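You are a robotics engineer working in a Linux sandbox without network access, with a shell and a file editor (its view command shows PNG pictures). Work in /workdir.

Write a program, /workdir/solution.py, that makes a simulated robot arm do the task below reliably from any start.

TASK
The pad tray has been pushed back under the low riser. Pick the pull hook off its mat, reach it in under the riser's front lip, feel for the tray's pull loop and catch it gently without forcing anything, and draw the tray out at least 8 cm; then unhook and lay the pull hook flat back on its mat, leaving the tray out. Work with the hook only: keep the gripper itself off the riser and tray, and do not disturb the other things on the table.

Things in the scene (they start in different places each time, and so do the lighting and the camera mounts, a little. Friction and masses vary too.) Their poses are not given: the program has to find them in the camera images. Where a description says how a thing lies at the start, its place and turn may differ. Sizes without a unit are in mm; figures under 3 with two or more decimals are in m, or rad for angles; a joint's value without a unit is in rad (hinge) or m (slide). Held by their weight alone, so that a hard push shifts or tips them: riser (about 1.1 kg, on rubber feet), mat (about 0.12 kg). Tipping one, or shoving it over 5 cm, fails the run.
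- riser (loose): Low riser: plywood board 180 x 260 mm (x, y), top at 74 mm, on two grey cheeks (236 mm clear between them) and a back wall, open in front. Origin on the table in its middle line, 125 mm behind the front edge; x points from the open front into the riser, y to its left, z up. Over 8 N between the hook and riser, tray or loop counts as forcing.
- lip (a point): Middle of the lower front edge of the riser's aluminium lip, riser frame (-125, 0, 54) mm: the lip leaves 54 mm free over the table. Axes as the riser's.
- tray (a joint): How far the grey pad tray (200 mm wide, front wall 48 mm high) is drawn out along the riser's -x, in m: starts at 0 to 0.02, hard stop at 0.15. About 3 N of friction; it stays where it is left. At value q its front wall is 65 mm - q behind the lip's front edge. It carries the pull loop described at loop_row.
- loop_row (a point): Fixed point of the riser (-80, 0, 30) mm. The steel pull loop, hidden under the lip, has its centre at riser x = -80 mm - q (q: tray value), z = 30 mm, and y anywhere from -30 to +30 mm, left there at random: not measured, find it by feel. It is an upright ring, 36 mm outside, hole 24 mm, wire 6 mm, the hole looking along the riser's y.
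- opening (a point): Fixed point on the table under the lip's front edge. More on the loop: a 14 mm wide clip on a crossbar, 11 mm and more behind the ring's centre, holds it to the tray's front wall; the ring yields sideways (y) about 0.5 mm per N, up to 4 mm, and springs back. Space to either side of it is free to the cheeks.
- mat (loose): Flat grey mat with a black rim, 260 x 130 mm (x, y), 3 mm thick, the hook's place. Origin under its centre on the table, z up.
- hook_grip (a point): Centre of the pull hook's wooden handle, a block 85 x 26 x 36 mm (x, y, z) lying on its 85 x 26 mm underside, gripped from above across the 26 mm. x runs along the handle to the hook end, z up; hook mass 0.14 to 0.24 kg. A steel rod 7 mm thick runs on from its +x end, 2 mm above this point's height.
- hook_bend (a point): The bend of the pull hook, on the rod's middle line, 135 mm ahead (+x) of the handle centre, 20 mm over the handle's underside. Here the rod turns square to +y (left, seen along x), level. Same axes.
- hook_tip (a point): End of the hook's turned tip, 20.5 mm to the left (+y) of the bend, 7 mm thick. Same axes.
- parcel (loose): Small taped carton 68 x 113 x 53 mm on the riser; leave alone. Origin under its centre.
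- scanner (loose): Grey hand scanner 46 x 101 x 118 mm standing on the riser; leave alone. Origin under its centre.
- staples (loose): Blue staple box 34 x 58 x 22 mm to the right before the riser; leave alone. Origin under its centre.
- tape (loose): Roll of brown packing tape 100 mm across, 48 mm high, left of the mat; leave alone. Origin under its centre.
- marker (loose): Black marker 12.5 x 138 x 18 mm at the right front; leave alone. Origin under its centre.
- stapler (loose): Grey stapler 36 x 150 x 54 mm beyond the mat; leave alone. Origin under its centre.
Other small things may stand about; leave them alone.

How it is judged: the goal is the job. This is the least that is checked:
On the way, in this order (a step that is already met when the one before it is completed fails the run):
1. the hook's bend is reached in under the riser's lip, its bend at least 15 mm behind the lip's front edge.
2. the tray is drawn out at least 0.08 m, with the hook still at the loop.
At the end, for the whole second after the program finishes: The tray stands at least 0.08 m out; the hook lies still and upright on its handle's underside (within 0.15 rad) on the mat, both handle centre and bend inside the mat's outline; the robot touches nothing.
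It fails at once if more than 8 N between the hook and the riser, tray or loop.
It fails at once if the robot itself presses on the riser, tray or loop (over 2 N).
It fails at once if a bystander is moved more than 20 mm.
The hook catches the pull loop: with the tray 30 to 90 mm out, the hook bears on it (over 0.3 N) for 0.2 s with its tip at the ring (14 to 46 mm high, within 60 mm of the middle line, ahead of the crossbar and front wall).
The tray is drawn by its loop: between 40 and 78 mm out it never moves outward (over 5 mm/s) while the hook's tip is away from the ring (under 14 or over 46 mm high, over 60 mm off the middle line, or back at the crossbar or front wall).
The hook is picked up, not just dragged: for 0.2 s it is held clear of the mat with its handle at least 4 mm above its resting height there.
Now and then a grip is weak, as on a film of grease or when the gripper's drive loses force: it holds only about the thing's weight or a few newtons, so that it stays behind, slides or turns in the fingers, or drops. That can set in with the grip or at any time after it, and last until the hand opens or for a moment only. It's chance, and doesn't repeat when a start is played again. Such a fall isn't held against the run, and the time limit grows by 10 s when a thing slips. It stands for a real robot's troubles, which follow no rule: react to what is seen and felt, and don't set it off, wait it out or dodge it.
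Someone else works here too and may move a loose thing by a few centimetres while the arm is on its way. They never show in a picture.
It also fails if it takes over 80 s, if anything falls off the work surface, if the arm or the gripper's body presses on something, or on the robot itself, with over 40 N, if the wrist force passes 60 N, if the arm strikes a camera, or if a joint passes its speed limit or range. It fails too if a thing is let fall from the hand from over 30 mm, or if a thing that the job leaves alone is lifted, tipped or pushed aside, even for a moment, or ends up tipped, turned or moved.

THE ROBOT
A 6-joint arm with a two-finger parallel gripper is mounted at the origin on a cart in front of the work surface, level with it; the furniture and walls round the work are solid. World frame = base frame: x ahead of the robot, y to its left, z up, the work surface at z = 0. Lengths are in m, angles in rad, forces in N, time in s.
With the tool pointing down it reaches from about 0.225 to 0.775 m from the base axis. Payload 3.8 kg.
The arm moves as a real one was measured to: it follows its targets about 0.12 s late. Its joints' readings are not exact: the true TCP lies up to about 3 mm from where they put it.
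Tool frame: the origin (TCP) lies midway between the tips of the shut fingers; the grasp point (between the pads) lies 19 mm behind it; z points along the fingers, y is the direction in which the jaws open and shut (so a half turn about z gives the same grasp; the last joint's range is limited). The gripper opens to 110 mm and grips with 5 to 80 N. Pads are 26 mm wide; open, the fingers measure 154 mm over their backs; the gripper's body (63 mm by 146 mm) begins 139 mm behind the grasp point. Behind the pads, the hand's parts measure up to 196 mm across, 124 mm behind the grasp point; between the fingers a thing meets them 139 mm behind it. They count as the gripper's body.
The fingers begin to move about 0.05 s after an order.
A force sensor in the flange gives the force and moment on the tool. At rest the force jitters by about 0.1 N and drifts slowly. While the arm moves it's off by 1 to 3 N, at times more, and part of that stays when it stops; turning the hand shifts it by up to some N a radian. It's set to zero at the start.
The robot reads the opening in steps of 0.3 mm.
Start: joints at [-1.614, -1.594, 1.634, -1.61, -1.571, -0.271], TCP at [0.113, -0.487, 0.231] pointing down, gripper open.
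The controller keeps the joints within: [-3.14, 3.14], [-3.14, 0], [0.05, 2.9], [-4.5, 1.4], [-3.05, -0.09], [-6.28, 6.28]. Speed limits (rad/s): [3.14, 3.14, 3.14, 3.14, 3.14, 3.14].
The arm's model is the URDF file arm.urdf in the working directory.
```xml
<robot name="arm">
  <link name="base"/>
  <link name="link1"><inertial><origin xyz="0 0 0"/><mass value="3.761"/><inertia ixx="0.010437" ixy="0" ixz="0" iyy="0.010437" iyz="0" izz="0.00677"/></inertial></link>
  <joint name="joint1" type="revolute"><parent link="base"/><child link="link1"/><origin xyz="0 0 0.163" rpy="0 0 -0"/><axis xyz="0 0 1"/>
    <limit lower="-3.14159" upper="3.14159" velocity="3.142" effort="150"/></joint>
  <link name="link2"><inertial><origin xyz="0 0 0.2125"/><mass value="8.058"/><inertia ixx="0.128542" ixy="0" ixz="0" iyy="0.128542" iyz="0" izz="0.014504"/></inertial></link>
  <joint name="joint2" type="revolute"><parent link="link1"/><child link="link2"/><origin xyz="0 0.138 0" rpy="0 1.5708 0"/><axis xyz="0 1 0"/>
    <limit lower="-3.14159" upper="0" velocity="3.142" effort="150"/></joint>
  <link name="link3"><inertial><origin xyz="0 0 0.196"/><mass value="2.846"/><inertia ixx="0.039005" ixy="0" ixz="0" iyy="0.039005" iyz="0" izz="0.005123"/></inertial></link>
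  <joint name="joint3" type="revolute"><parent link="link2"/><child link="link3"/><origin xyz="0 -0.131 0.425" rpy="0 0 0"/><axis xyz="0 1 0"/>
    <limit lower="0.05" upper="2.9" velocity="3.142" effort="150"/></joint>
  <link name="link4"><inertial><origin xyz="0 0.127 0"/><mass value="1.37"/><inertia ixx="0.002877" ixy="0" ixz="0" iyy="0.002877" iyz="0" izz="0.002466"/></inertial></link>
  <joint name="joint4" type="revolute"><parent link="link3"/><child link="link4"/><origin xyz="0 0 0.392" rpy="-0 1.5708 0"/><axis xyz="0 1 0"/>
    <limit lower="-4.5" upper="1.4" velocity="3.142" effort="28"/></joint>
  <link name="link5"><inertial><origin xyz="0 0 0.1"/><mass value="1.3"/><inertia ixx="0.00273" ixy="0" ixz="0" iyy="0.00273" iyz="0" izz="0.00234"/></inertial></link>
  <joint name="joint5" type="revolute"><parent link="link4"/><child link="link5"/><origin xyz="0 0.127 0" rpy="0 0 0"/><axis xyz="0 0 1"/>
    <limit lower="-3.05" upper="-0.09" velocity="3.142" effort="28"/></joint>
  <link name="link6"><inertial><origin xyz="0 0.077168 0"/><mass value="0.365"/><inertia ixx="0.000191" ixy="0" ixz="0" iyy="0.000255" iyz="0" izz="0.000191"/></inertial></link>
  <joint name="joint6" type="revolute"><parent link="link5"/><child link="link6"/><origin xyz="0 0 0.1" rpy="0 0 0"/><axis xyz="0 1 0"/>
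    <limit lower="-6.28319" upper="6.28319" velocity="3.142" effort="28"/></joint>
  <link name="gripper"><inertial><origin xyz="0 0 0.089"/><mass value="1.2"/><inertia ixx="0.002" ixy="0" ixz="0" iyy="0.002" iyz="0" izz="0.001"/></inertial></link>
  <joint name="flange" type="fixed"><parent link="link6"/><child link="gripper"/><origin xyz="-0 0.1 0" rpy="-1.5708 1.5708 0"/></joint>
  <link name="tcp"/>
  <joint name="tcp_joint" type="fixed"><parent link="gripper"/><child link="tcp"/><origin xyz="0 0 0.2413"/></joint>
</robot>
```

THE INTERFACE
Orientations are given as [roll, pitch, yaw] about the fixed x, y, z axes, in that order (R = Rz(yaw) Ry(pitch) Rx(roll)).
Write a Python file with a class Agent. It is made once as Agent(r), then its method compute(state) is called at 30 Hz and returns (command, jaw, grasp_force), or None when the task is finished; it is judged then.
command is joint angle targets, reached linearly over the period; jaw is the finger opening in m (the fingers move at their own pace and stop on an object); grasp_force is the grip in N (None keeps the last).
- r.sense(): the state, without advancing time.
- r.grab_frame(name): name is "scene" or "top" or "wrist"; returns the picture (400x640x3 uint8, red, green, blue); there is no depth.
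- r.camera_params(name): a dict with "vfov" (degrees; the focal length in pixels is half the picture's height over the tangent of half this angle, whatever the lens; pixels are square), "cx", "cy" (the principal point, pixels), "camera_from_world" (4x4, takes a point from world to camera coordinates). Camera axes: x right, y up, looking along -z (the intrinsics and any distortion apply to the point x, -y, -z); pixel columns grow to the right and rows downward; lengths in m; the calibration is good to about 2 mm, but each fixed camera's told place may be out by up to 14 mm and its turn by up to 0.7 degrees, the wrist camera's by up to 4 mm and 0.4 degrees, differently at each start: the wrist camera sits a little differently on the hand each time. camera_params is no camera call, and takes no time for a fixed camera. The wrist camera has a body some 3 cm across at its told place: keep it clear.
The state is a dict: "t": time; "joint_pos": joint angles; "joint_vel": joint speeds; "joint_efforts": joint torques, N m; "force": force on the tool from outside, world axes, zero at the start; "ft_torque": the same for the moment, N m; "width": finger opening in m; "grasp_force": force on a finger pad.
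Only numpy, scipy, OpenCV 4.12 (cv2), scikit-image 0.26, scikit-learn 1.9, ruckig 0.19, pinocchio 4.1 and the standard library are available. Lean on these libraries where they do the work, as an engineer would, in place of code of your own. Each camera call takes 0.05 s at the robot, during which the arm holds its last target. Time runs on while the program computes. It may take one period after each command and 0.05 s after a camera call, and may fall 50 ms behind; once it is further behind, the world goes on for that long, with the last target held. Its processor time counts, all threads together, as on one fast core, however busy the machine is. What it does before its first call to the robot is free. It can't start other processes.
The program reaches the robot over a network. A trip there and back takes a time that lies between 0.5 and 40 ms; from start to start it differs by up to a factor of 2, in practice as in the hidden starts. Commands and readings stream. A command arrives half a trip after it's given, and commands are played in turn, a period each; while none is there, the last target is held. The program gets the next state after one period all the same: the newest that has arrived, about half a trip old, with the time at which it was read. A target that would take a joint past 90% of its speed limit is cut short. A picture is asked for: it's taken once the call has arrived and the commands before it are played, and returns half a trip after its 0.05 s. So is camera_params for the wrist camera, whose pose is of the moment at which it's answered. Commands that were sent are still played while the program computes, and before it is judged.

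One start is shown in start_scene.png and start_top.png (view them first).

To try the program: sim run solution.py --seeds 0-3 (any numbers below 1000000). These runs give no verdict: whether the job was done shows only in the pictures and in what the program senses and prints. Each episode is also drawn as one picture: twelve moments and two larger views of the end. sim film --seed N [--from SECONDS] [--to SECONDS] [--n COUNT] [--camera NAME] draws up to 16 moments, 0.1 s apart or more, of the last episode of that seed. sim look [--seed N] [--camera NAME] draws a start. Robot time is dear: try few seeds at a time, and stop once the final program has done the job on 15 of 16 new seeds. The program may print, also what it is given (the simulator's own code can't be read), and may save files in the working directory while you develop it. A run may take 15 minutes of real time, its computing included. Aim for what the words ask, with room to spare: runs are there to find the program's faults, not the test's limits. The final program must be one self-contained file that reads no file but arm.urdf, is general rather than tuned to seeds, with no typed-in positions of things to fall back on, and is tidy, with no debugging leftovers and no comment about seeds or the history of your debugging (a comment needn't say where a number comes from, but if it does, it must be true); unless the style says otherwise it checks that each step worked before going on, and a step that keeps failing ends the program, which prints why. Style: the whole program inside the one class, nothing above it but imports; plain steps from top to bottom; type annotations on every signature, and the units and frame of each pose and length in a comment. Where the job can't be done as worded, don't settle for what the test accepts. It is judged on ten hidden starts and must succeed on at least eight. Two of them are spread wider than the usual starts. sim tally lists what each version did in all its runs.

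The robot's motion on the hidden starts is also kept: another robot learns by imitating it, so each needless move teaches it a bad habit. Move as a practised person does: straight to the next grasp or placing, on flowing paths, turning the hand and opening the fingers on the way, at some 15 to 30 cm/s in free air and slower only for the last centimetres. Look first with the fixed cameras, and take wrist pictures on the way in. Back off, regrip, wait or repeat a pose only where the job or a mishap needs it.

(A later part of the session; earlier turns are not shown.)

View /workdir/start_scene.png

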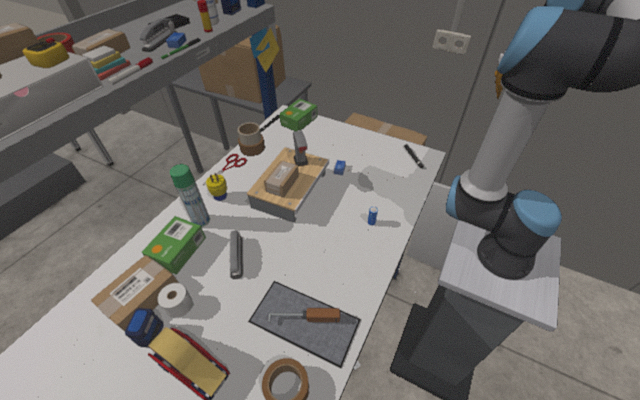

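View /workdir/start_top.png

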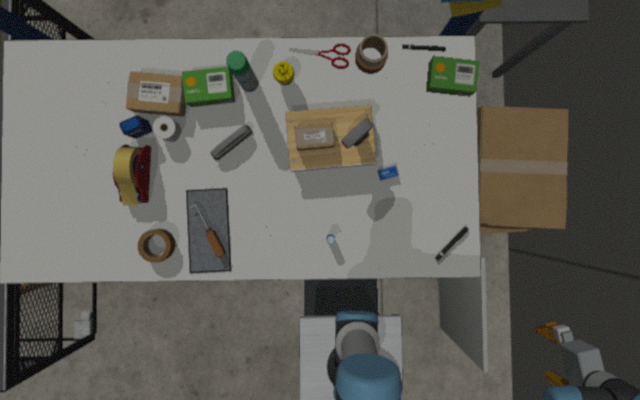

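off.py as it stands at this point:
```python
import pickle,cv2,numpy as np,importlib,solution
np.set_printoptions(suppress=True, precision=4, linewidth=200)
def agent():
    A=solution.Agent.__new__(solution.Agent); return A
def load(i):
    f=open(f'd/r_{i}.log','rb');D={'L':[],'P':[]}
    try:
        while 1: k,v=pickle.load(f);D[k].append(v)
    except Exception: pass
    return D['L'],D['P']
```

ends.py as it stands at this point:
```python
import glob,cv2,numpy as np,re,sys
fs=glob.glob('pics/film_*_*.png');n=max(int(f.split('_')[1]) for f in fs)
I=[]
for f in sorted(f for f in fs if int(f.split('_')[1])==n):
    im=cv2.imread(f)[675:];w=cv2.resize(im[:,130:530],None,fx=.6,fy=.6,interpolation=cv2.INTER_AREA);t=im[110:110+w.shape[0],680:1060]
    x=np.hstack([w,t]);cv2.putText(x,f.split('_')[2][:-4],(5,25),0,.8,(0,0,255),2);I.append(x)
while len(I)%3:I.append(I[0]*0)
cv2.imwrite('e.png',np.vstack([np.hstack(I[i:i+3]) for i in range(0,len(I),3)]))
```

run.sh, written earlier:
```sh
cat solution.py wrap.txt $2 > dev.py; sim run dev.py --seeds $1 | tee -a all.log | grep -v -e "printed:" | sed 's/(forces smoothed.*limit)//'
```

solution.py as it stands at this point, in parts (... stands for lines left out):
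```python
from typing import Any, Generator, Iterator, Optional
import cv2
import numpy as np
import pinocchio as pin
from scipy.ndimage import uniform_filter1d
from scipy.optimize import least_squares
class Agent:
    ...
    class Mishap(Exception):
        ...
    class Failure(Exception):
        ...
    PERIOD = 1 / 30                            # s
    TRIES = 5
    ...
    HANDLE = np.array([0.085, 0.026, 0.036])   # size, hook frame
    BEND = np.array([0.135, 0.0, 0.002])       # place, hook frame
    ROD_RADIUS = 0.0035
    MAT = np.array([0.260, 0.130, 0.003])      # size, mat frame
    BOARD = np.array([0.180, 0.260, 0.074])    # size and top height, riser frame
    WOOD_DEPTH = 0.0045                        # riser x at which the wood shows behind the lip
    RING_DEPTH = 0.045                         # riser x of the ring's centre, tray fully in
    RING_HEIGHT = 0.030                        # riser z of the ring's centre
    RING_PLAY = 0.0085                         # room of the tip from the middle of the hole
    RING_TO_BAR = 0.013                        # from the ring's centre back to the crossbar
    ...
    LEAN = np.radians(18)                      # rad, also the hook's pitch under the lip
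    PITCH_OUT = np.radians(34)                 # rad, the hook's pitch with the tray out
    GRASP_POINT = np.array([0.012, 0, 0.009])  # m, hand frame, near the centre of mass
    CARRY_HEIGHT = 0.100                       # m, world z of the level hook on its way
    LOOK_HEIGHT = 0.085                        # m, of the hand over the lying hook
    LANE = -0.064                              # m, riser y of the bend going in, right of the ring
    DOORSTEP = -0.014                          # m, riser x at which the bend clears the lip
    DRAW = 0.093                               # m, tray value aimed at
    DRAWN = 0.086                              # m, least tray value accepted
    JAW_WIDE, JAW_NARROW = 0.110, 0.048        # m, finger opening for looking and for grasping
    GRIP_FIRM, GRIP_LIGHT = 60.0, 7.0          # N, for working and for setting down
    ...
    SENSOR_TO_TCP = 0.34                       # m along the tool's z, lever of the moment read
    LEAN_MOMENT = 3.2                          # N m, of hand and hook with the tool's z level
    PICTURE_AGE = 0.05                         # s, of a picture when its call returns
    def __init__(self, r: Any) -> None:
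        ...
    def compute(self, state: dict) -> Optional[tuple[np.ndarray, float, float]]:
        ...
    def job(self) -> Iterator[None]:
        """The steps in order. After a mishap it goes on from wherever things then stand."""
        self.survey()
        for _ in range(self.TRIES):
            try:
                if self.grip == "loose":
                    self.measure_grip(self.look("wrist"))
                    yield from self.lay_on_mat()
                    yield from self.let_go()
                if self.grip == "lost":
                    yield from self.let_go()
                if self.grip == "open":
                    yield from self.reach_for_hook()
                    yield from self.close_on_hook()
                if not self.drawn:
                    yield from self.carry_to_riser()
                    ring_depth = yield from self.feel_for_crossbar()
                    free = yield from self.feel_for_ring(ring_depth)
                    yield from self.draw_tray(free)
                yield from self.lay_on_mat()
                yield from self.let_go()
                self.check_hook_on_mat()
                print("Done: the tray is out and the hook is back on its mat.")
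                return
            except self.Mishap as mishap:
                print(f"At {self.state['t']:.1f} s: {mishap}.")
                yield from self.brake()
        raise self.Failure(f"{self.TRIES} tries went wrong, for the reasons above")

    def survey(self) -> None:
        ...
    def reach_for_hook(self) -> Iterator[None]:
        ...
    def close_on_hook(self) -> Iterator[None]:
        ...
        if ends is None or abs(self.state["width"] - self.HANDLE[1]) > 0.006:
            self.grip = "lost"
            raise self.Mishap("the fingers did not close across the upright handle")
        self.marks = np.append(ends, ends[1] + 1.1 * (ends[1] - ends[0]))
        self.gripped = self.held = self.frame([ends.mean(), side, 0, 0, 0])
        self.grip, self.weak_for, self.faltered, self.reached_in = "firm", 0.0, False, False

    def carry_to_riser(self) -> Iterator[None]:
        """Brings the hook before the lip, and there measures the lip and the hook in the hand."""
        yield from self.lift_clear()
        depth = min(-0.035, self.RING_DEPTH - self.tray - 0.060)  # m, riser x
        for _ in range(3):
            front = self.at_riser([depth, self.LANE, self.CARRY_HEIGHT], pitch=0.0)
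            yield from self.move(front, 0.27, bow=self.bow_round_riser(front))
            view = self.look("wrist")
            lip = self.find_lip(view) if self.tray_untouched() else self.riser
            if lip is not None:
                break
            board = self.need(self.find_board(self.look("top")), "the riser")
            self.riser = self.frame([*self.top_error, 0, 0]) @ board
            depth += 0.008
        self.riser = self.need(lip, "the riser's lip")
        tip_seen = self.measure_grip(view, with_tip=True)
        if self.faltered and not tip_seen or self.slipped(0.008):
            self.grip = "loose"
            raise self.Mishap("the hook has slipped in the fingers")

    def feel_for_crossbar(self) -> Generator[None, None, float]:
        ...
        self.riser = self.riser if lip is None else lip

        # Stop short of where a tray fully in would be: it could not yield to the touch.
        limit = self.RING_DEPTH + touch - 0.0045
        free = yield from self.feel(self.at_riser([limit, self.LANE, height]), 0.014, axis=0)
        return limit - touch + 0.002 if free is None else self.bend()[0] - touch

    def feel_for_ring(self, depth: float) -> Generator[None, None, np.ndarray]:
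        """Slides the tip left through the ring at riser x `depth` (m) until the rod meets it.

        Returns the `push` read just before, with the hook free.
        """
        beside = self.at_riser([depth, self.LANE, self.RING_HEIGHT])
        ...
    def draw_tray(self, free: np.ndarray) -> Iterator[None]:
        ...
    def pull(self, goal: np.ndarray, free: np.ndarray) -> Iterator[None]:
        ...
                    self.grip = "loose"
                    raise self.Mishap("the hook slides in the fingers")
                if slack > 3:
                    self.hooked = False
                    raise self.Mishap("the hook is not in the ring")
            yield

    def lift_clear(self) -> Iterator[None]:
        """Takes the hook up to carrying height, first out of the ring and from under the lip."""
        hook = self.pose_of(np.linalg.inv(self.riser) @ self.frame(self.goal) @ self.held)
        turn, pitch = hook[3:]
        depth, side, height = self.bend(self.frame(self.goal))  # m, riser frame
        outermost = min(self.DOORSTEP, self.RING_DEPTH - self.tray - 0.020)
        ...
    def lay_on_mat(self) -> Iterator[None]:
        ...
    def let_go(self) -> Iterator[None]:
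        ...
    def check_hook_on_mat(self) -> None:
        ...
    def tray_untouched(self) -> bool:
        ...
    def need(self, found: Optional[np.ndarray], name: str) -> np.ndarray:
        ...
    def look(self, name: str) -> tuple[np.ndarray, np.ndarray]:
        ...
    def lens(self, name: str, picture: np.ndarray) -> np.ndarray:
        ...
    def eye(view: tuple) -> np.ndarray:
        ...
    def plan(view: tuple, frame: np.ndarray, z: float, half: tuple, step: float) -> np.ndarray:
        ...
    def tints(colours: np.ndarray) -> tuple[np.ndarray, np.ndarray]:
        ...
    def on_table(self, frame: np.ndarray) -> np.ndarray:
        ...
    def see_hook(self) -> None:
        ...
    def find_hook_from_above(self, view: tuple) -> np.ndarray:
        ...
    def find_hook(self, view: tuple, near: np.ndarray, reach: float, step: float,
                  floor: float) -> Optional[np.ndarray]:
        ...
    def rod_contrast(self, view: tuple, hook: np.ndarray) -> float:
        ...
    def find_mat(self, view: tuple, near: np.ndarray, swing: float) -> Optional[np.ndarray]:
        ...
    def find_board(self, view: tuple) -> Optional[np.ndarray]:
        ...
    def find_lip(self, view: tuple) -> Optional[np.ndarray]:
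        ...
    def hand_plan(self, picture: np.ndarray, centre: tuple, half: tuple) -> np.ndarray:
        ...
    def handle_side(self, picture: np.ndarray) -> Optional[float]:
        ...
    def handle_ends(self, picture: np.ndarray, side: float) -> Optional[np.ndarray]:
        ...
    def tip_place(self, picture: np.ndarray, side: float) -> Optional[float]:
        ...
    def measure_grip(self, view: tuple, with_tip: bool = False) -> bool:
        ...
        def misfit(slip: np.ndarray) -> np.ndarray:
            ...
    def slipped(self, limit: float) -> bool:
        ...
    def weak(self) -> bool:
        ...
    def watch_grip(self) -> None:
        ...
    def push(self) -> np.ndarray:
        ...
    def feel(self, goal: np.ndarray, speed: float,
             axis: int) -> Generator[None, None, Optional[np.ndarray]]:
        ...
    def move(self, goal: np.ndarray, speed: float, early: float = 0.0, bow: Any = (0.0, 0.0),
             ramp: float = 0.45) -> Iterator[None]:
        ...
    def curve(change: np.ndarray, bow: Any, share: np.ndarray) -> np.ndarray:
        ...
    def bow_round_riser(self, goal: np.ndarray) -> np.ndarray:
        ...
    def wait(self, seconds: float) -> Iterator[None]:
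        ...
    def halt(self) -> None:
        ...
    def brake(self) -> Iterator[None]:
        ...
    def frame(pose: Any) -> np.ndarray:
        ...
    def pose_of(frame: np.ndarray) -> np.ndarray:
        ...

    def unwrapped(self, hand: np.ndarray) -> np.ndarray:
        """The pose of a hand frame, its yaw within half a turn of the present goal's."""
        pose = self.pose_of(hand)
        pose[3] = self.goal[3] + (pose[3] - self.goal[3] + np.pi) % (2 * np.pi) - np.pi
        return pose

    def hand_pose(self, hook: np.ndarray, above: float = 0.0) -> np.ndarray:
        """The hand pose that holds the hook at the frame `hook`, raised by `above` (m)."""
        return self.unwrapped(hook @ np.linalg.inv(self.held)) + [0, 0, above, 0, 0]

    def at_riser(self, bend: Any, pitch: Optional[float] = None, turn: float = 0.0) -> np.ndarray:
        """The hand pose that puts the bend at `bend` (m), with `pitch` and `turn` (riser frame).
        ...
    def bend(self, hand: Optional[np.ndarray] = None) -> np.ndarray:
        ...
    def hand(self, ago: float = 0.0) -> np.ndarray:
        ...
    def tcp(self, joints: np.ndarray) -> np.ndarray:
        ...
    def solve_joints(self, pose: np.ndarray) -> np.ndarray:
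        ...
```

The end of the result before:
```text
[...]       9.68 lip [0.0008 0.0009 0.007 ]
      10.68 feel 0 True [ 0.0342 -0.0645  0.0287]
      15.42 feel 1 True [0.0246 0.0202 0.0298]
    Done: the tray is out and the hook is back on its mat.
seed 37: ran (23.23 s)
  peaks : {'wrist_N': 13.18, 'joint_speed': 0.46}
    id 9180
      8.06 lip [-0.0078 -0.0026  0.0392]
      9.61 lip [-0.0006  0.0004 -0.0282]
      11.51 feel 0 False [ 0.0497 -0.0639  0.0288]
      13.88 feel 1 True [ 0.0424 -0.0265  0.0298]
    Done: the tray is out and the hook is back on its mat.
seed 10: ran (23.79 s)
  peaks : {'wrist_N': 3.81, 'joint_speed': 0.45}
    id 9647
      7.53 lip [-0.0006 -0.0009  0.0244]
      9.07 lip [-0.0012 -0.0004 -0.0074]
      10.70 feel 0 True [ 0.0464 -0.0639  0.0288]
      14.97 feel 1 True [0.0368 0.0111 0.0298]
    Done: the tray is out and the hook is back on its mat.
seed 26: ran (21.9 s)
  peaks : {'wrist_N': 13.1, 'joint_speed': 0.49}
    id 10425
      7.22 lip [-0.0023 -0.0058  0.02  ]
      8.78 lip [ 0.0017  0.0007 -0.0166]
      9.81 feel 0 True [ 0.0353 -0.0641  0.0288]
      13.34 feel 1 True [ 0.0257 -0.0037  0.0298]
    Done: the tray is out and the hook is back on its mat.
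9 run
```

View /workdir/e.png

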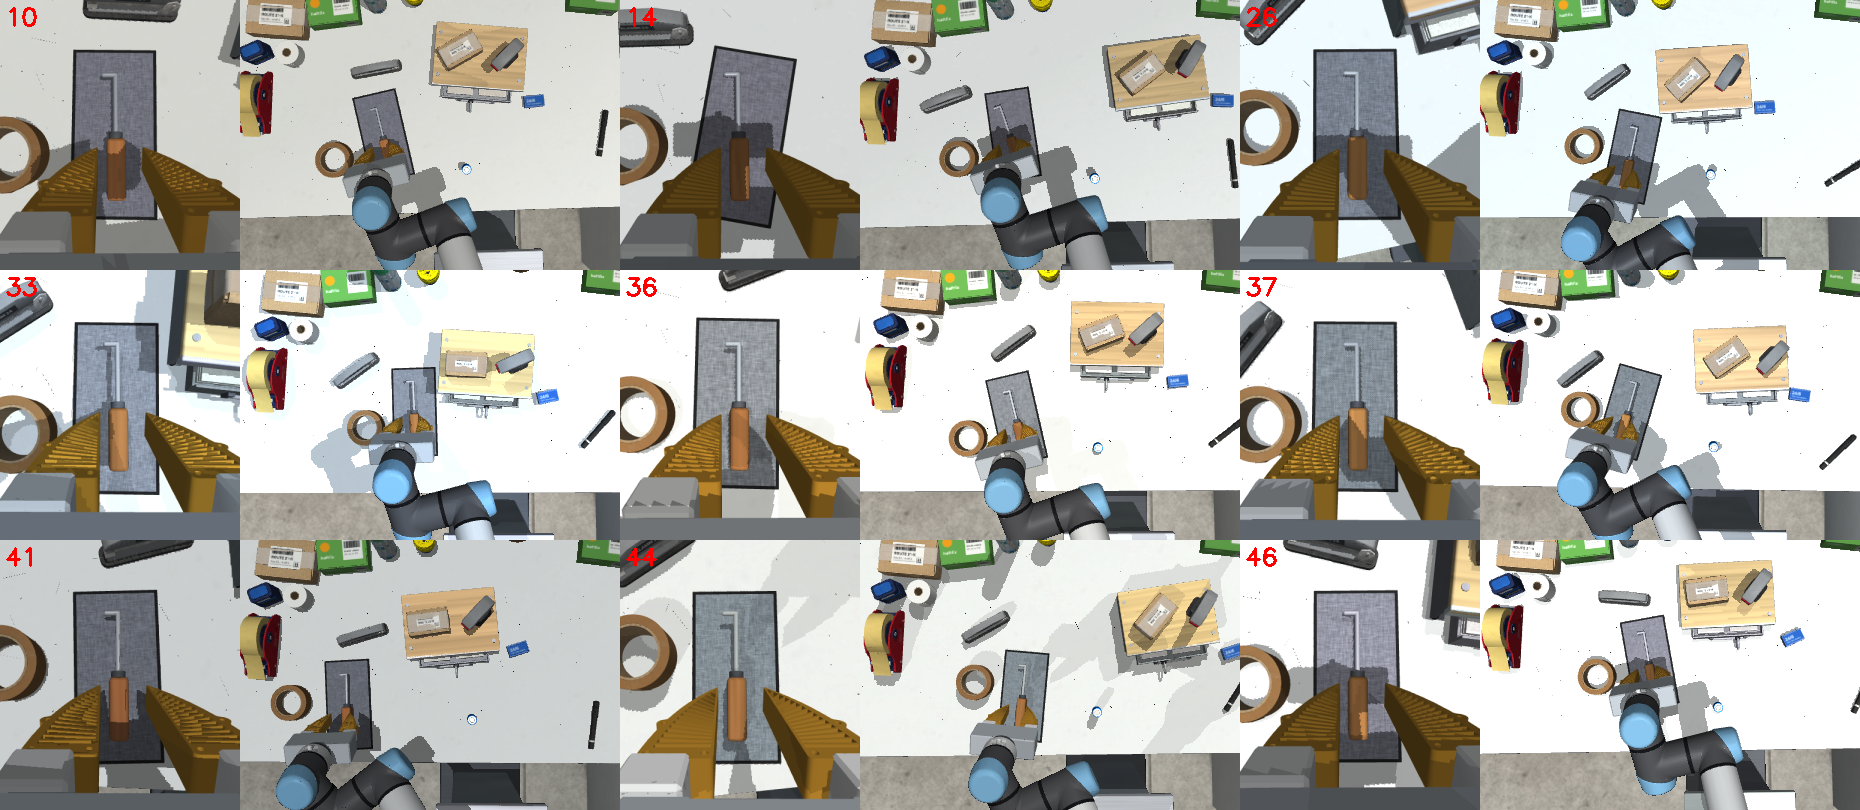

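```bash
cd /workdir; python - <<'E'
from off import *
for i in (11882,10656,10671,9180):
    L,P=load(i);q=np.array([l['st']['joint_pos'] for l in L]);print(i,q.min(0),q.max(0))
for i in (10671,9708,9180):
    L,P=load(i);print(i,[(round(p['t'],2),p['name']) for p in P if p['who']=='close_on_hook'])
    k=[j for j,l in enumerate(L) if 'close_on_hook' in l['where']]
    for l in L[k[0]:k[-1]+8]: print('  %.2f %.3f %.4f %.1f'%(l['st']['t'],l['jaw'],l['st']['width'],l['st']['grasp_force']),l['st']['force'][2].round(1),end=';')
    print()
E
```

```text
11882 [-1.6143 -1.9262  1.3964 -2.6563 -1.738  -0.2713] [ 0.3232 -1.0583  2.3613 -1.568  -1.2573  6.2693]
10656 [-1.6143 -1.9245  1.4051 -2.6844 -1.8821 -0.4524] [ 0.3708 -1.0704  2.3651 -1.516  -1.43    3.1354]
10671 [-1.6143 -1.9336  1.2928 -2.6794 -1.8825 -0.5453] [ 0.2291 -1.0086  2.3513 -1.4749 -1.4109  3.1139]
9180 [-1.6143 -2.1311  1.6338 -2.5593 -1.8743 -0.8214] [ 0.5579 -1.2615  2.4824 -1.6103 -1.3476  1.3074]
10671 [(5.04, 'top'), (6.11, 'wrist')]
  4.87 0.000 0.0479 0.0 -0.2;  4.90 0.000 0.0479 0.0 -0.4;  4.93 0.000 0.0479 0.0 -0.5;  5.04 0.000 0.0237 60.0 0.8;  5.08 0.000 0.0237 60.0 0.9;  5.11 0.000 0.0237 60.0 1.0;  5.14 0.000 0.0237 60.0 1.1;  5.17 0.000 0.0237 60.0 0.9;  5.21 0.000 0.0231 60.5 0.5;  5.24 0.048 0.0237 41.9 0.8;  5.28 0.048 0.0237 38.5 0.7;  5.31 0.048 0.0237 37.7 0.9;  5.34 0.048 0.0288 0.0 0.2;  5.38 0.048 0.0375 0.0 0.0;  5.41 0.048 0.0429 0.0 0.0;  5.44 0.048 0.0454 0.0 0.1;  5.47 0.048 0.0468 0.0 0.1;  5.51 0.048 0.0474 0.0 0.1;  5.54 0.048 0.0477 0.0 0.1;  5.58 0.000 0.0479 0.0 0.2;  5.61 0.000 0.0479 0.0 0.0;  5.64 0.000 0.0479 0.0 0.0;  5.67 0.000 0.0431 0.0 0.1;  5.71 0.000 0.0338 0.0 0.2;  5.74 0.000 0.0234 62.3 0.2;  5.78 0.000 0.0231 60.0 0.2;  5.81 0.000 0.0231 60.0 0.0;  5.84 0.000 0.0231 60.0 0.2;  5.88 0.000 0.0231 60.0 0.0;  5.91 0.000 0.0231 60.0 0.1;  5.94 0.000 0.0231 60.0 -0.2;  5.97 0.000 0.0231 60.0 0.0;  6.01 0.000 0.0231 60.0 -0.0;  6.11 0.000 0.0231 60.0 0.3;  6.14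 0.000 0.0231 60.0 0.0;  6.17 0.000 0.0231 60.0 -0.0;  6.21 0.000 0.0231 60.0 -1.2;  6.24 0.000 0.0231 60.0 -2.1;  6.28 0.000 0.0231 60.0 -2.5;  6.31 0.000 0.0231 60.0 -3.4;
9708 [(5.33, 'top'), (6.41, 'wrist')]
  5.17 0.000 0.0479 0.0 -0.1;  5.20 0.000 0.0479 0.0 -0.2;  5.23 0.000 0.0479 0.0 -0.3;  5.33 0.000 0.0237 62.0 1.8;  5.37 0.000 0.0237 60.0 1.6;  5.40 0.000 0.0237 60.0 1.5;  5.43 0.000 0.0237 60.0 1.5;  5.47 0.000 0.0237 60.0 1.3;  5.50 0.000 0.0237 60.0 1.4;  5.53 0.048 0.0243 25.0 0.5;  5.57 0.048 0.0251 12.7 0.5;  5.60 0.048 0.0254 10.8 0.4;  5.63 0.048 0.0302 0.0 0.2;  5.67 0.048 0.0384 0.0 -0.2;  5.70 0.048 0.0431 0.0 -0.3;  5.73 0.048 0.0457 0.0 -0.1;  5.77 0.048 0.0468 0.0 -0.0;  5.80 0.048 0.0474 0.0 -0.1;  5.83 0.048 0.0477 0.0 -0.1;  5.87 0.000 0.0479 0.0 -0.1;  5.90 0.000 0.0479 0.0 -0.2;  5.93 0.000 0.0479 0.0 -0.4;  5.97 0.000 0.0431 0.0 -0.0;  6.00 0.000 0.0338 0.0 -0.1;  6.03 0.000 0.0234 62.3 0.0;  6.07 0.000 0.0231 60.0 0.0;  6.10 0.000 0.0231 60.0 -0.1;  6.13 0.000 0.0231 60.0 -0.3;  6.17 0.000 0.0231 60.0 -0.1;  6.20 0.000 0.0231 60.0 -0.1;  6.23 0.000 0.0231 60.0 0.1;  6.27 0.000 0.0231 60.0 -0.1;  6.30 0.000 0.0231 60.0 -0.1;  6.41 0.000 0.0231 60.0 0.1;  6.44 0.000 0.0231 60.0 -0.2;  6.47 0.000 0.0231 60.0 -0.2;  6.51 0.000 0.0231 60.0 -1.2;  6.54 0.000 0.0231 60.0 -2.3;  6.58 0.000 0.0231 60.0 -3.0;  6.61 0.000 0.0231 60.0 -3.6;
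9180 [(5.16, 'top'), (5.44, 'wrist')]
  4.97 0.000 0.0479 0.0 -1.3;  5.01 0.000 0.0479 0.0 -1.6;  5.04 0.000 0.0479 0.0 -1.5;  5.16 0.000 0.0237 62.1 -0.7;  5.19 0.000 0.0237 60.0 -0.6;  5.22 0.000 0.0237 60.0 -0.5;  5.26 0.000 0.0237 60.0 -0.4;  5.29 0.000 0.0237 60.0 -0.3;  5.33 0.000 0.0237 60.0 -0.4;  5.44 0.000 0.0237 60.0 -0.3;  5.47 0.000 0.0237 60.0 -0.7;  5.51 0.000 0.0237 60.0 -0.6;  5.54 0.000 0.0237 60.0 -1.0;  5.58 0.000 0.0237 60.0 -2.7;  5.61 0.000 0.0237 60.0 -3.3;  5.64 0.000 0.0237 60.0 -3.6;
```

```bash
cd /workdir; python - <<'E'
s=open('solution.py').read()
a=s.index('        """The pose of a hand frame, its yaw');b=s.index("    def hand_pose")
s=s[:a]+'''        """The pose of a hand frame. Only small turns cross yaw +-pi, so the wrist cannot wind up."""
        pose = self.pose_of(hand)
        turn = (pose[3] - self.goal[3] + np.pi) % (2 * np.pi) - np.pi
        if abs(turn) < 1.0:
            pose[3] = self.goal[3] + turn
        return pose

'''+s[b:]
open('solution.py','w').write(s)
E
cat > inj.txt <<'E'

Base2=Agent
class Agent(Base2):
    MODES=eval(open('modes.txt').read())
    def __init__(s,r):
        super().__init__(r); s.mode=s.MODES.get(s.id); s.n=0; s.on=False; s.done=False; print('mode',s.mode); s.k=0
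    def survey(s):
        super().survey()
        if s.mode=='hookoff': s.hook=s.hook@s.frame([.02,.045,0,.3,0]); s.mat=s.mat@s.frame([.04,-.04,0,.15,0])
    def close_on_hook(s):
        yield from super().close_on_hook()
        if s.mode=='riserfar' : s.riser=s.riser@s.frame([-.045,.02,0,.08,0])
        if s.mode=='hookoff' : s.riser=s.riser@s.frame([.035,-.03,0,-.08,0])
    def feel_for_crossbar(s):
        d=yield from super().feel_for_crossbar()
        if s.mode=='miss' and not s.done: s.done=True; return d-.014
        return d
    def compute(s,st):
        o=super().compute(st)
        if o is None: return o
        w=s.where(); m=s.mode; b=s.bend()
        if not s.on and not s.done:
            if m in('loosepull','droppull') and 'pull' in w and b[0]<(.03 if m=='loosepull' else 0): s.on=True
            if m in ('dropcarry','loosecarry') and 'carry_to_riser' in w and 'lift_clear' not in w:
                s.k+=1; s.on=s.k>14
            if m=='dropfeel' and 'feel_for_ring' in w: s.on=True
            if m=='droplift' and 'lift_clear' in w and b[2]>.03: s.on=True
            if m=='dropback' and 'lay_on_mat' in w and 'lift_clear' not in w:
                s.k+=1; s.on=s.k>25
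            if s.on: s.note('INJECT')
        if s.on and not s.done:
            s.n+=1
            if m.startswith('loose'):
                if o[1]>0: s.done=True
                else: return o[0],.0258,o[2]
            else:
                if s.n>8: s.done=True
                return o[0],.030,o[2]
        return o
E
echo "{11882:'hookoff',10425:'loosepull',9647:'droppull',11630:'riserfar',9180:'miss',11131:'dropcarry',11231:'dropfeel',11679:'droplift'}" > modes.txt
bash run.sh 14,26,10,33,37,44,1,2 inj.txt | grep -v "drawn, pic"; python ends.py
```

View /workdir/e.png

```text
seed 14: ran (69.45 s, 0.05 s of it while the program computed)
  peaks : {'wrist_N': 19.82, 'joint_speed': 0.4}
    id 11882
    mode hookoff
      3.69 hook moved [-0.0414 -0.0281 -0.258 ]
      8.51 lip [-0.044   0.0094  0.0757]
      8.51 grip carry_to_riser [-0.0002  0.     -0.0004  0.      0.0192] tip True
      9.98 lip [ 0.0029  0.0011 -0.0048]
      12.25 feel 0 False [ 0.0503 -0.0649  0.0304]
      17.82 feel 1 False [0.0429 0.0354 0.0306]
    At 17.8 s: the ring was not felt.
      20.49 lip [-0.0008 -0.0003  0.0218]
      20.49 grip carry_to_riser [ 0.      0.     -0.0128  0.     -0.1469] tip False
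    At 20.5 s: the hook has slipped in the fingers.
      20.80 grip job [ 0.      0.     -0.0143  0.     -0.1678] tip False
      23.48 grip lay_on_mat [ 0.0006  0.     -0.0145  0.     -0.1708] tip False
      23.48 mat moved [ 0.0271 -0.059   0.     -0.1571 -0.    ]
      30.95 lip [-0.0431  0.0099  0.0804]
      32.49 lip [0.0014 0.0009 0.0048]
      34.33 feel 0 True [ 0.0462 -0.0653  0.0307]
      35.06 feel 1 True [ 0.0378 -0.0611  0.0318]
      36.00 grip pull [ 0.001   0.     -0.0125  0.     -0.231 ] tip False
    At 36.0 s: the hook slides in the fingers.
      36.31 grip job [ 0.0011  0.     -0.0136  0.     -0.2524] tip False
      39.68 grip lay_on_mat [ 0.0011  0.     -0.0102  0.     -0.1974] tip False
      46.79 lip [-0.0456  0.0094  0.078 ]
      48.34 lip [ 0.0032  0.001  -0.0025]
      50.38 feel 0 True [ 0.0476 -0.0652  0.0308]
      51.11 feel 1 True [ 0.0392 -0.0611  0.0318]
      52.05 grip pull [ 0.0012  0.     -0.0129  0.     -0.2588] tip False
    At 52.0 s: the hook slides in the fingers.
      52.36 grip job [ 0.0013  0.     -0.0139  0.     -0.281 ] tip False
      55.73 grip lay_on_mat [ 0.0015  0.     -0.0102  0.     -0.2173] tip False
      62.79 lip [-0.0434  0.0094  0.089 ]
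      64.34 lip [0.001 0.001 0.   ]
      66.21 feel 0 True [ 0.0475 -0.0653  0.0308]
      66.94 feel 1 True [ 0.0391 -0.061   0.0318]
      67.89 grip pull [ 0.0009  0.     -0.0127  0.     -0.2447] tip False
    At 67.9 s: the hook slides in the fingers.
    Stopped: 5 tries went wrong, for the reasons above.
seed 26: ran (22.28 s, 0.05 s of it while the program computed)
  peaks : {'wrist_N': 4.63, 'joint_speed': 0.49}
    id 10425
    mode loosepull
      7.28 lip [-0.0019 -0.0068  0.0213]
      8.82 lip [ 0.0019  0.0007 -0.0151]
      9.82 feel 0 True [ 0.0348 -0.0642  0.0288]
      13.39 feel 1 True [ 0.0251 -0.003   0.0298]
      13.59 INJECT
      13.69 WEAK 18 ['draw_tray']
      15.57 grip pull [ 0.0012  0.     -0.001   0.     -0.0047] tip False
      15.84 grip draw_tray [ 0.0012  0.     -0.0011  0.     -0.0054] tip False
      18.46 grip lay_on_mat [ 0.0013  0.     -0.0021  0.     -0.0104] tip False
      19.06 unweak 2 ['lay_on_mat']
    Done: the tray is out and the hook is back on its mat.
seed 10: ran (30.73 s)
  peaks : {'wrist_N': 4.04, 'joint_speed': 0.49}
    id 9647
    mode droppull
    At 5.2 s: the grip is weak, closing afresh.
      8.32 lip [-0.0016 -0.0006  0.0051]
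      9.87 lip [ 0.0024 -0.0001  0.0062]
      11.67 feel 0 True [ 0.0441 -0.064   0.0288]
      15.90 feel 1 True [0.0345 0.0105 0.0298]
      17.10 INJECT
      17.27 grip pull [ 0.0022  0.     -0.001   0.     -0.0051] tip False
      17.27 WEAK 0 ['draw_tray']
    At 17.4 s: the hook is not in the ring.
    At 17.7 s: the hook has dropped out of the fingers.
      17.71 unweak 0 ['brake']
      19.38 hook moved [ 0.0032  0.0417 -0.2864]
    At 21.4 s: the fingers did not close across the upright handle.
    At 25.3 s: the fingers did not close across the upright handle.
    At 29.2 s: the fingers did not close across the upright handle.
    Stopped: 5 tries went wrong, for the reasons above.
seed 33: ran (23.46 s, 0.05 s of it while the program computed)
  peaks : {'wrist_N': 4.95, 'joint_speed': 0.47}
    id 11630
    mode riserfar
      7.17 lip None
      7.97 lip [ 0.0022 -0.0022  0.013 ]
      9.52 lip [-0.0009  0.     -0.002 ]
      11.52 feel 0 False [ 0.0497 -0.064   0.0288]
      14.48 feel 1 True [ 0.0423 -0.0144  0.0298]
    Done: the tray is out and the hook is back on its mat.
seed 37: ran (31.52 s)
  peaks : {'wrist_N': 13.45, 'joint_speed': 0.46}
    id 9180
    mode miss
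      8.06 lip [-0.0078 -0.0026  0.0392]
      9.61 lip [-0.0006  0.0004 -0.0282]
      11.51 feel 0 False [ 0.0497 -0.0639  0.0288]
      13.31 feel 1 True [ 0.0284 -0.0432  0.0298]
    At 14.4 s: the hook is not in the ring.
      14.44 WEAK 20 ['brake']
      14.47 unweak 61 ['brake']
      16.15 lip [ 0.0015 -0.0001  0.0078]
      16.15 grip carry_to_riser [ 0.0013  0.     -0.002   0.     -0.0093] tip True
      17.70 lip [ 0.0011  0.0001 -0.0065]
      19.83 feel 0 False [ 0.0497 -0.0639  0.0288]
      22.20 feel 1 True [ 0.0424 -0.0265  0.0298]
      23.15 grip pull [ 0.0013  0.     -0.0023  0.     -0.0109] tip False
      24.73 grip draw_tray [ 0.0013  0.     -0.0023  0.     -0.0111] tip False
      27.81 grip lay_on_mat [ 0.0013  0.     -0.0023  0.     -0.0112] tip False
    Done: the tray is out and the hook is back on its mat.
seed 44: ran (22.37 s)
  peaks : {'wrist_N': 3.69, 'joint_speed': 0.56}
    id 11131
    mode dropcarry
      6.12 INJECT
      6.22 WEAK 9 ['carry_to_riser']
    At 6.6 s: the hook has dropped out of the fingers.
      6.59 unweak 0 ['brake']
    At 8.2 s: the hook is not where it was.
    At 10.9 s: the fingers did not close across the upright handle.
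      12.88 hook moved [-0.0051 -0.0037 -3.1108]
    At 16.8 s: the fingers did not close across the upright handle.
    At 20.8 s: the fingers did not close across the upright handle.
    Stopped: 5 tries went wrong, for the reasons above.
seed 1: ran (34.94 s)
  peaks : {'wrist_N': 13.15, 'joint_speed': 0.38}
    id 11231
    mode dropfeel
      7.49 lip [-0.0031 -0.0048  0.0187]
      9.04 lip [-0.001 -0.     0.   ]
      10.97 feel 0 True [ 0.0493 -0.0639  0.0287]
      10.97 INJECT
      11.07 WEAK 1 ['feel_for_ring']
    At 11.4 s: the hook has dropped out of the fingers.
      11.44 unweak 0 ['brake']
    At 15.0 s: the grip is weak, closing afresh.
      18.18 lip [-0.0026 -0.0048  0.025 ]
      19.73 lip [ 0.0011  0.     -0.002 ]
      21.66 feel 0 True [ 0.0477 -0.0639  0.0287]
      25.99 feel 1 True [0.0381 0.0123 0.0298]
    Done: the tray is out and the hook is back on its mat.
seed 2: ran (28.56 s, 0.05 s of it while the program computed)
  peaks : {'wrist_N': 14.19, 'joint_speed': 0.45}
    id 11679
    mode droplift
      5.90 INJECT
      6.00 WEAK 9 ['carry_to_riser']
    At 6.4 s: the hook has dropped out of the fingers.
      6.37 unweak 0 ['brake']
      7.95 hook moved [-0.0228  0.0526 -0.1279]
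      12.35 lip [-0.0032 -0.0024  0.0308]
      12.35 grip carry_to_riser [ 0.      0.     -0.0014  0.      0.0144] tip True
      13.83 lip [ 0.0014  0.0006 -0.0068]
      15.57 feel 0 True [ 0.0447 -0.0641  0.0287]
      19.57 feel 1 True [0.0351 0.0055 0.0298]
    Done: the tray is out and the hook is back on its mat.
8 run
```

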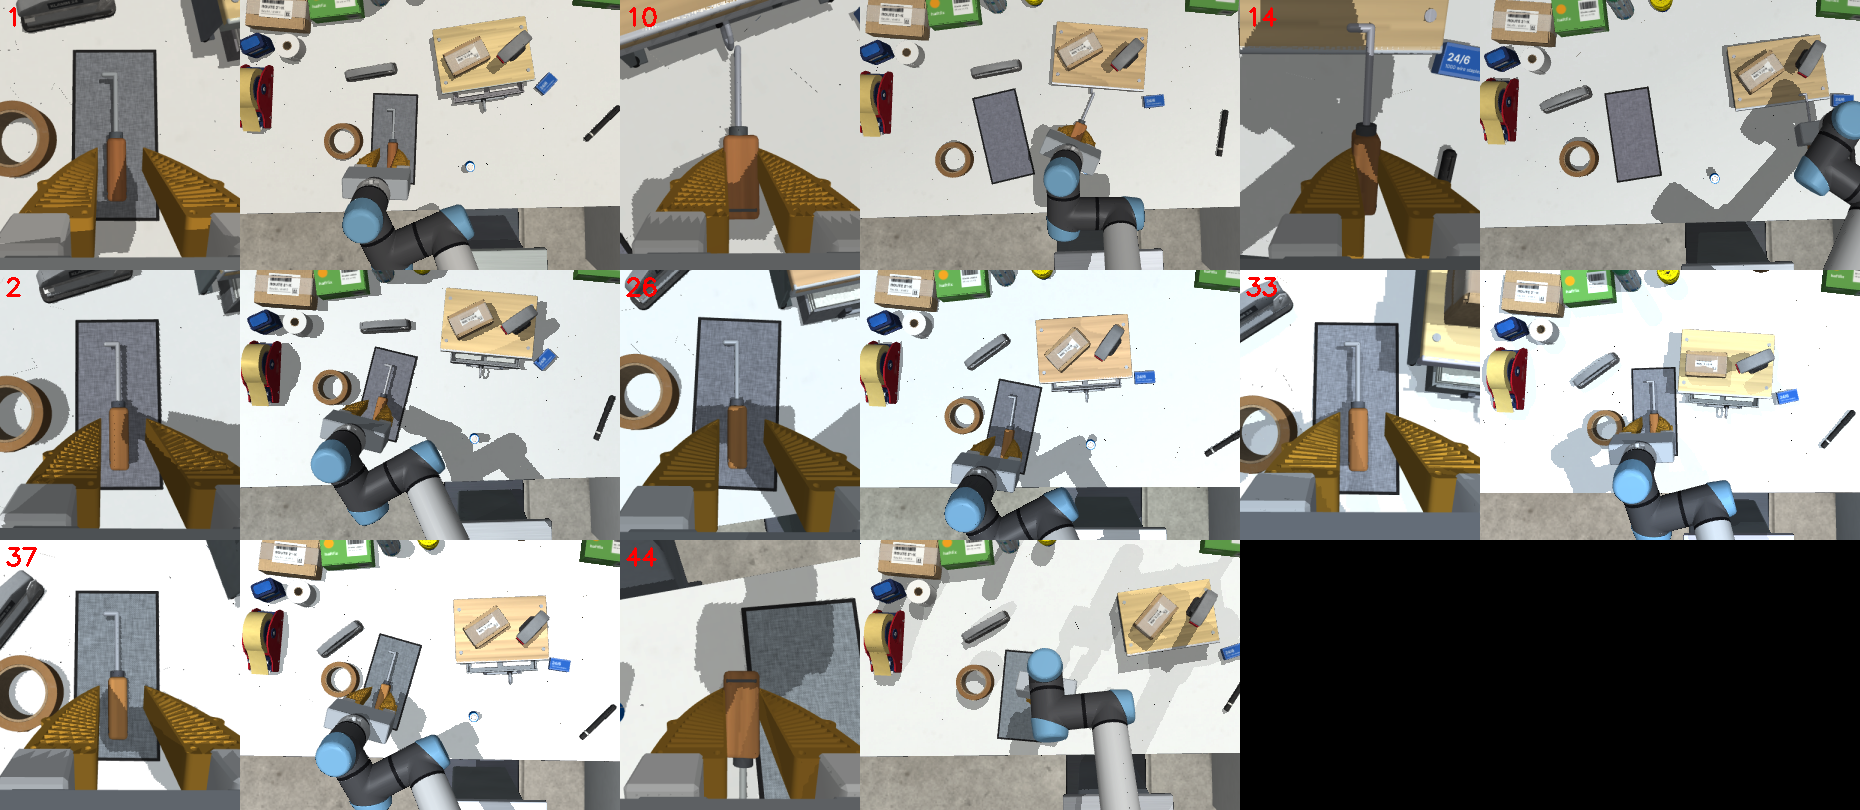

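```bash
cd /workdir; python - <<'E'
from off import *
import glob
A=agent()
for f in sorted(glob.glob('d/r_*.log')):
    L,P=load(f[4:-4]);A.cameras=P[0]['cams'];A.camera_from_hand=P[0]['cfh']
    c=[p for p in P if p['who']=='close_on_hook' and p['name']=='wrist'];k=[p for p in P if p['who']=='carry_to_riser' and p['name']=='wrist']
    if not k: continue
    k=k[0];A.marks=k['marks'];side=k['gripped'][1,3]
    e=A.handle_ends(k['view'][0],side);t=A.tip_place(k['view'][0],side);t0=A.tip_place(c[0]['view'][0],side)
    print(f,round(side*1e3,1),A.marks*1e3,e*1e3,t and round((t-A.marks[2])*1e3,1),'at closing',t0 and round((t0-A.marks[2])*1e3,1))
E
```

```text
d/r_10425.log 1.2 [-40.75  43.25 135.65] [-40.75  43.25] -0.6 at closing 18.9
d/r_10656.log -0.8 [-42.25  41.25 133.1 ] [-41.75  41.25] -1.1 at closing -2.6
d/r_10671.log 0.8 [-42.25  42.75 136.25] [-41.75  42.25] -1.7 at closing -0.2
d/r_11231.log 3.0 [-42.75  41.75 134.7 ] [-42.25  41.25] -1.2 at closing -1.2
d/r_11630.log 0.3 [-43.25  41.25 134.2 ] [-43.25  41.25] -0.2 at closing -0.2
d/r_11679.log -0.5 [-41.75  42.25 134.65] [-41.25  42.25] -1.6 at closing 6.4
d/r_11882.log -0.5 [-41.25  42.75 135.15] [-41.25  42.75] -1.6 at closing -1.1
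d/r_5961.log -0.8 [-42.75  42.75 136.8 ] [-42.75  42.75] -1.3 at closing -2.8
d/r_6406.log 3.0 [-42.25  42.25 135.2 ] [-42.25  42.25] -1.2 at closing -0.7
d/r_7548.log 0.0 [-42.75  42.25 135.75] [-42.75  42.25] -1.2 at closing 10.8
d/r_9180.log 1.0 [-41.75  41.25 132.55] [-41.75  41.25] -0.0 at closing -0.5
d/r_9647.log 3.2 [-41.75  41.25 132.55] [-41.75  41.25] -0.5 at closing -1.5
d/r_9708.log -0.5 [-43.25  42.75 137.35] [-42.75  43.25] -1.8 at closing -0.8
```

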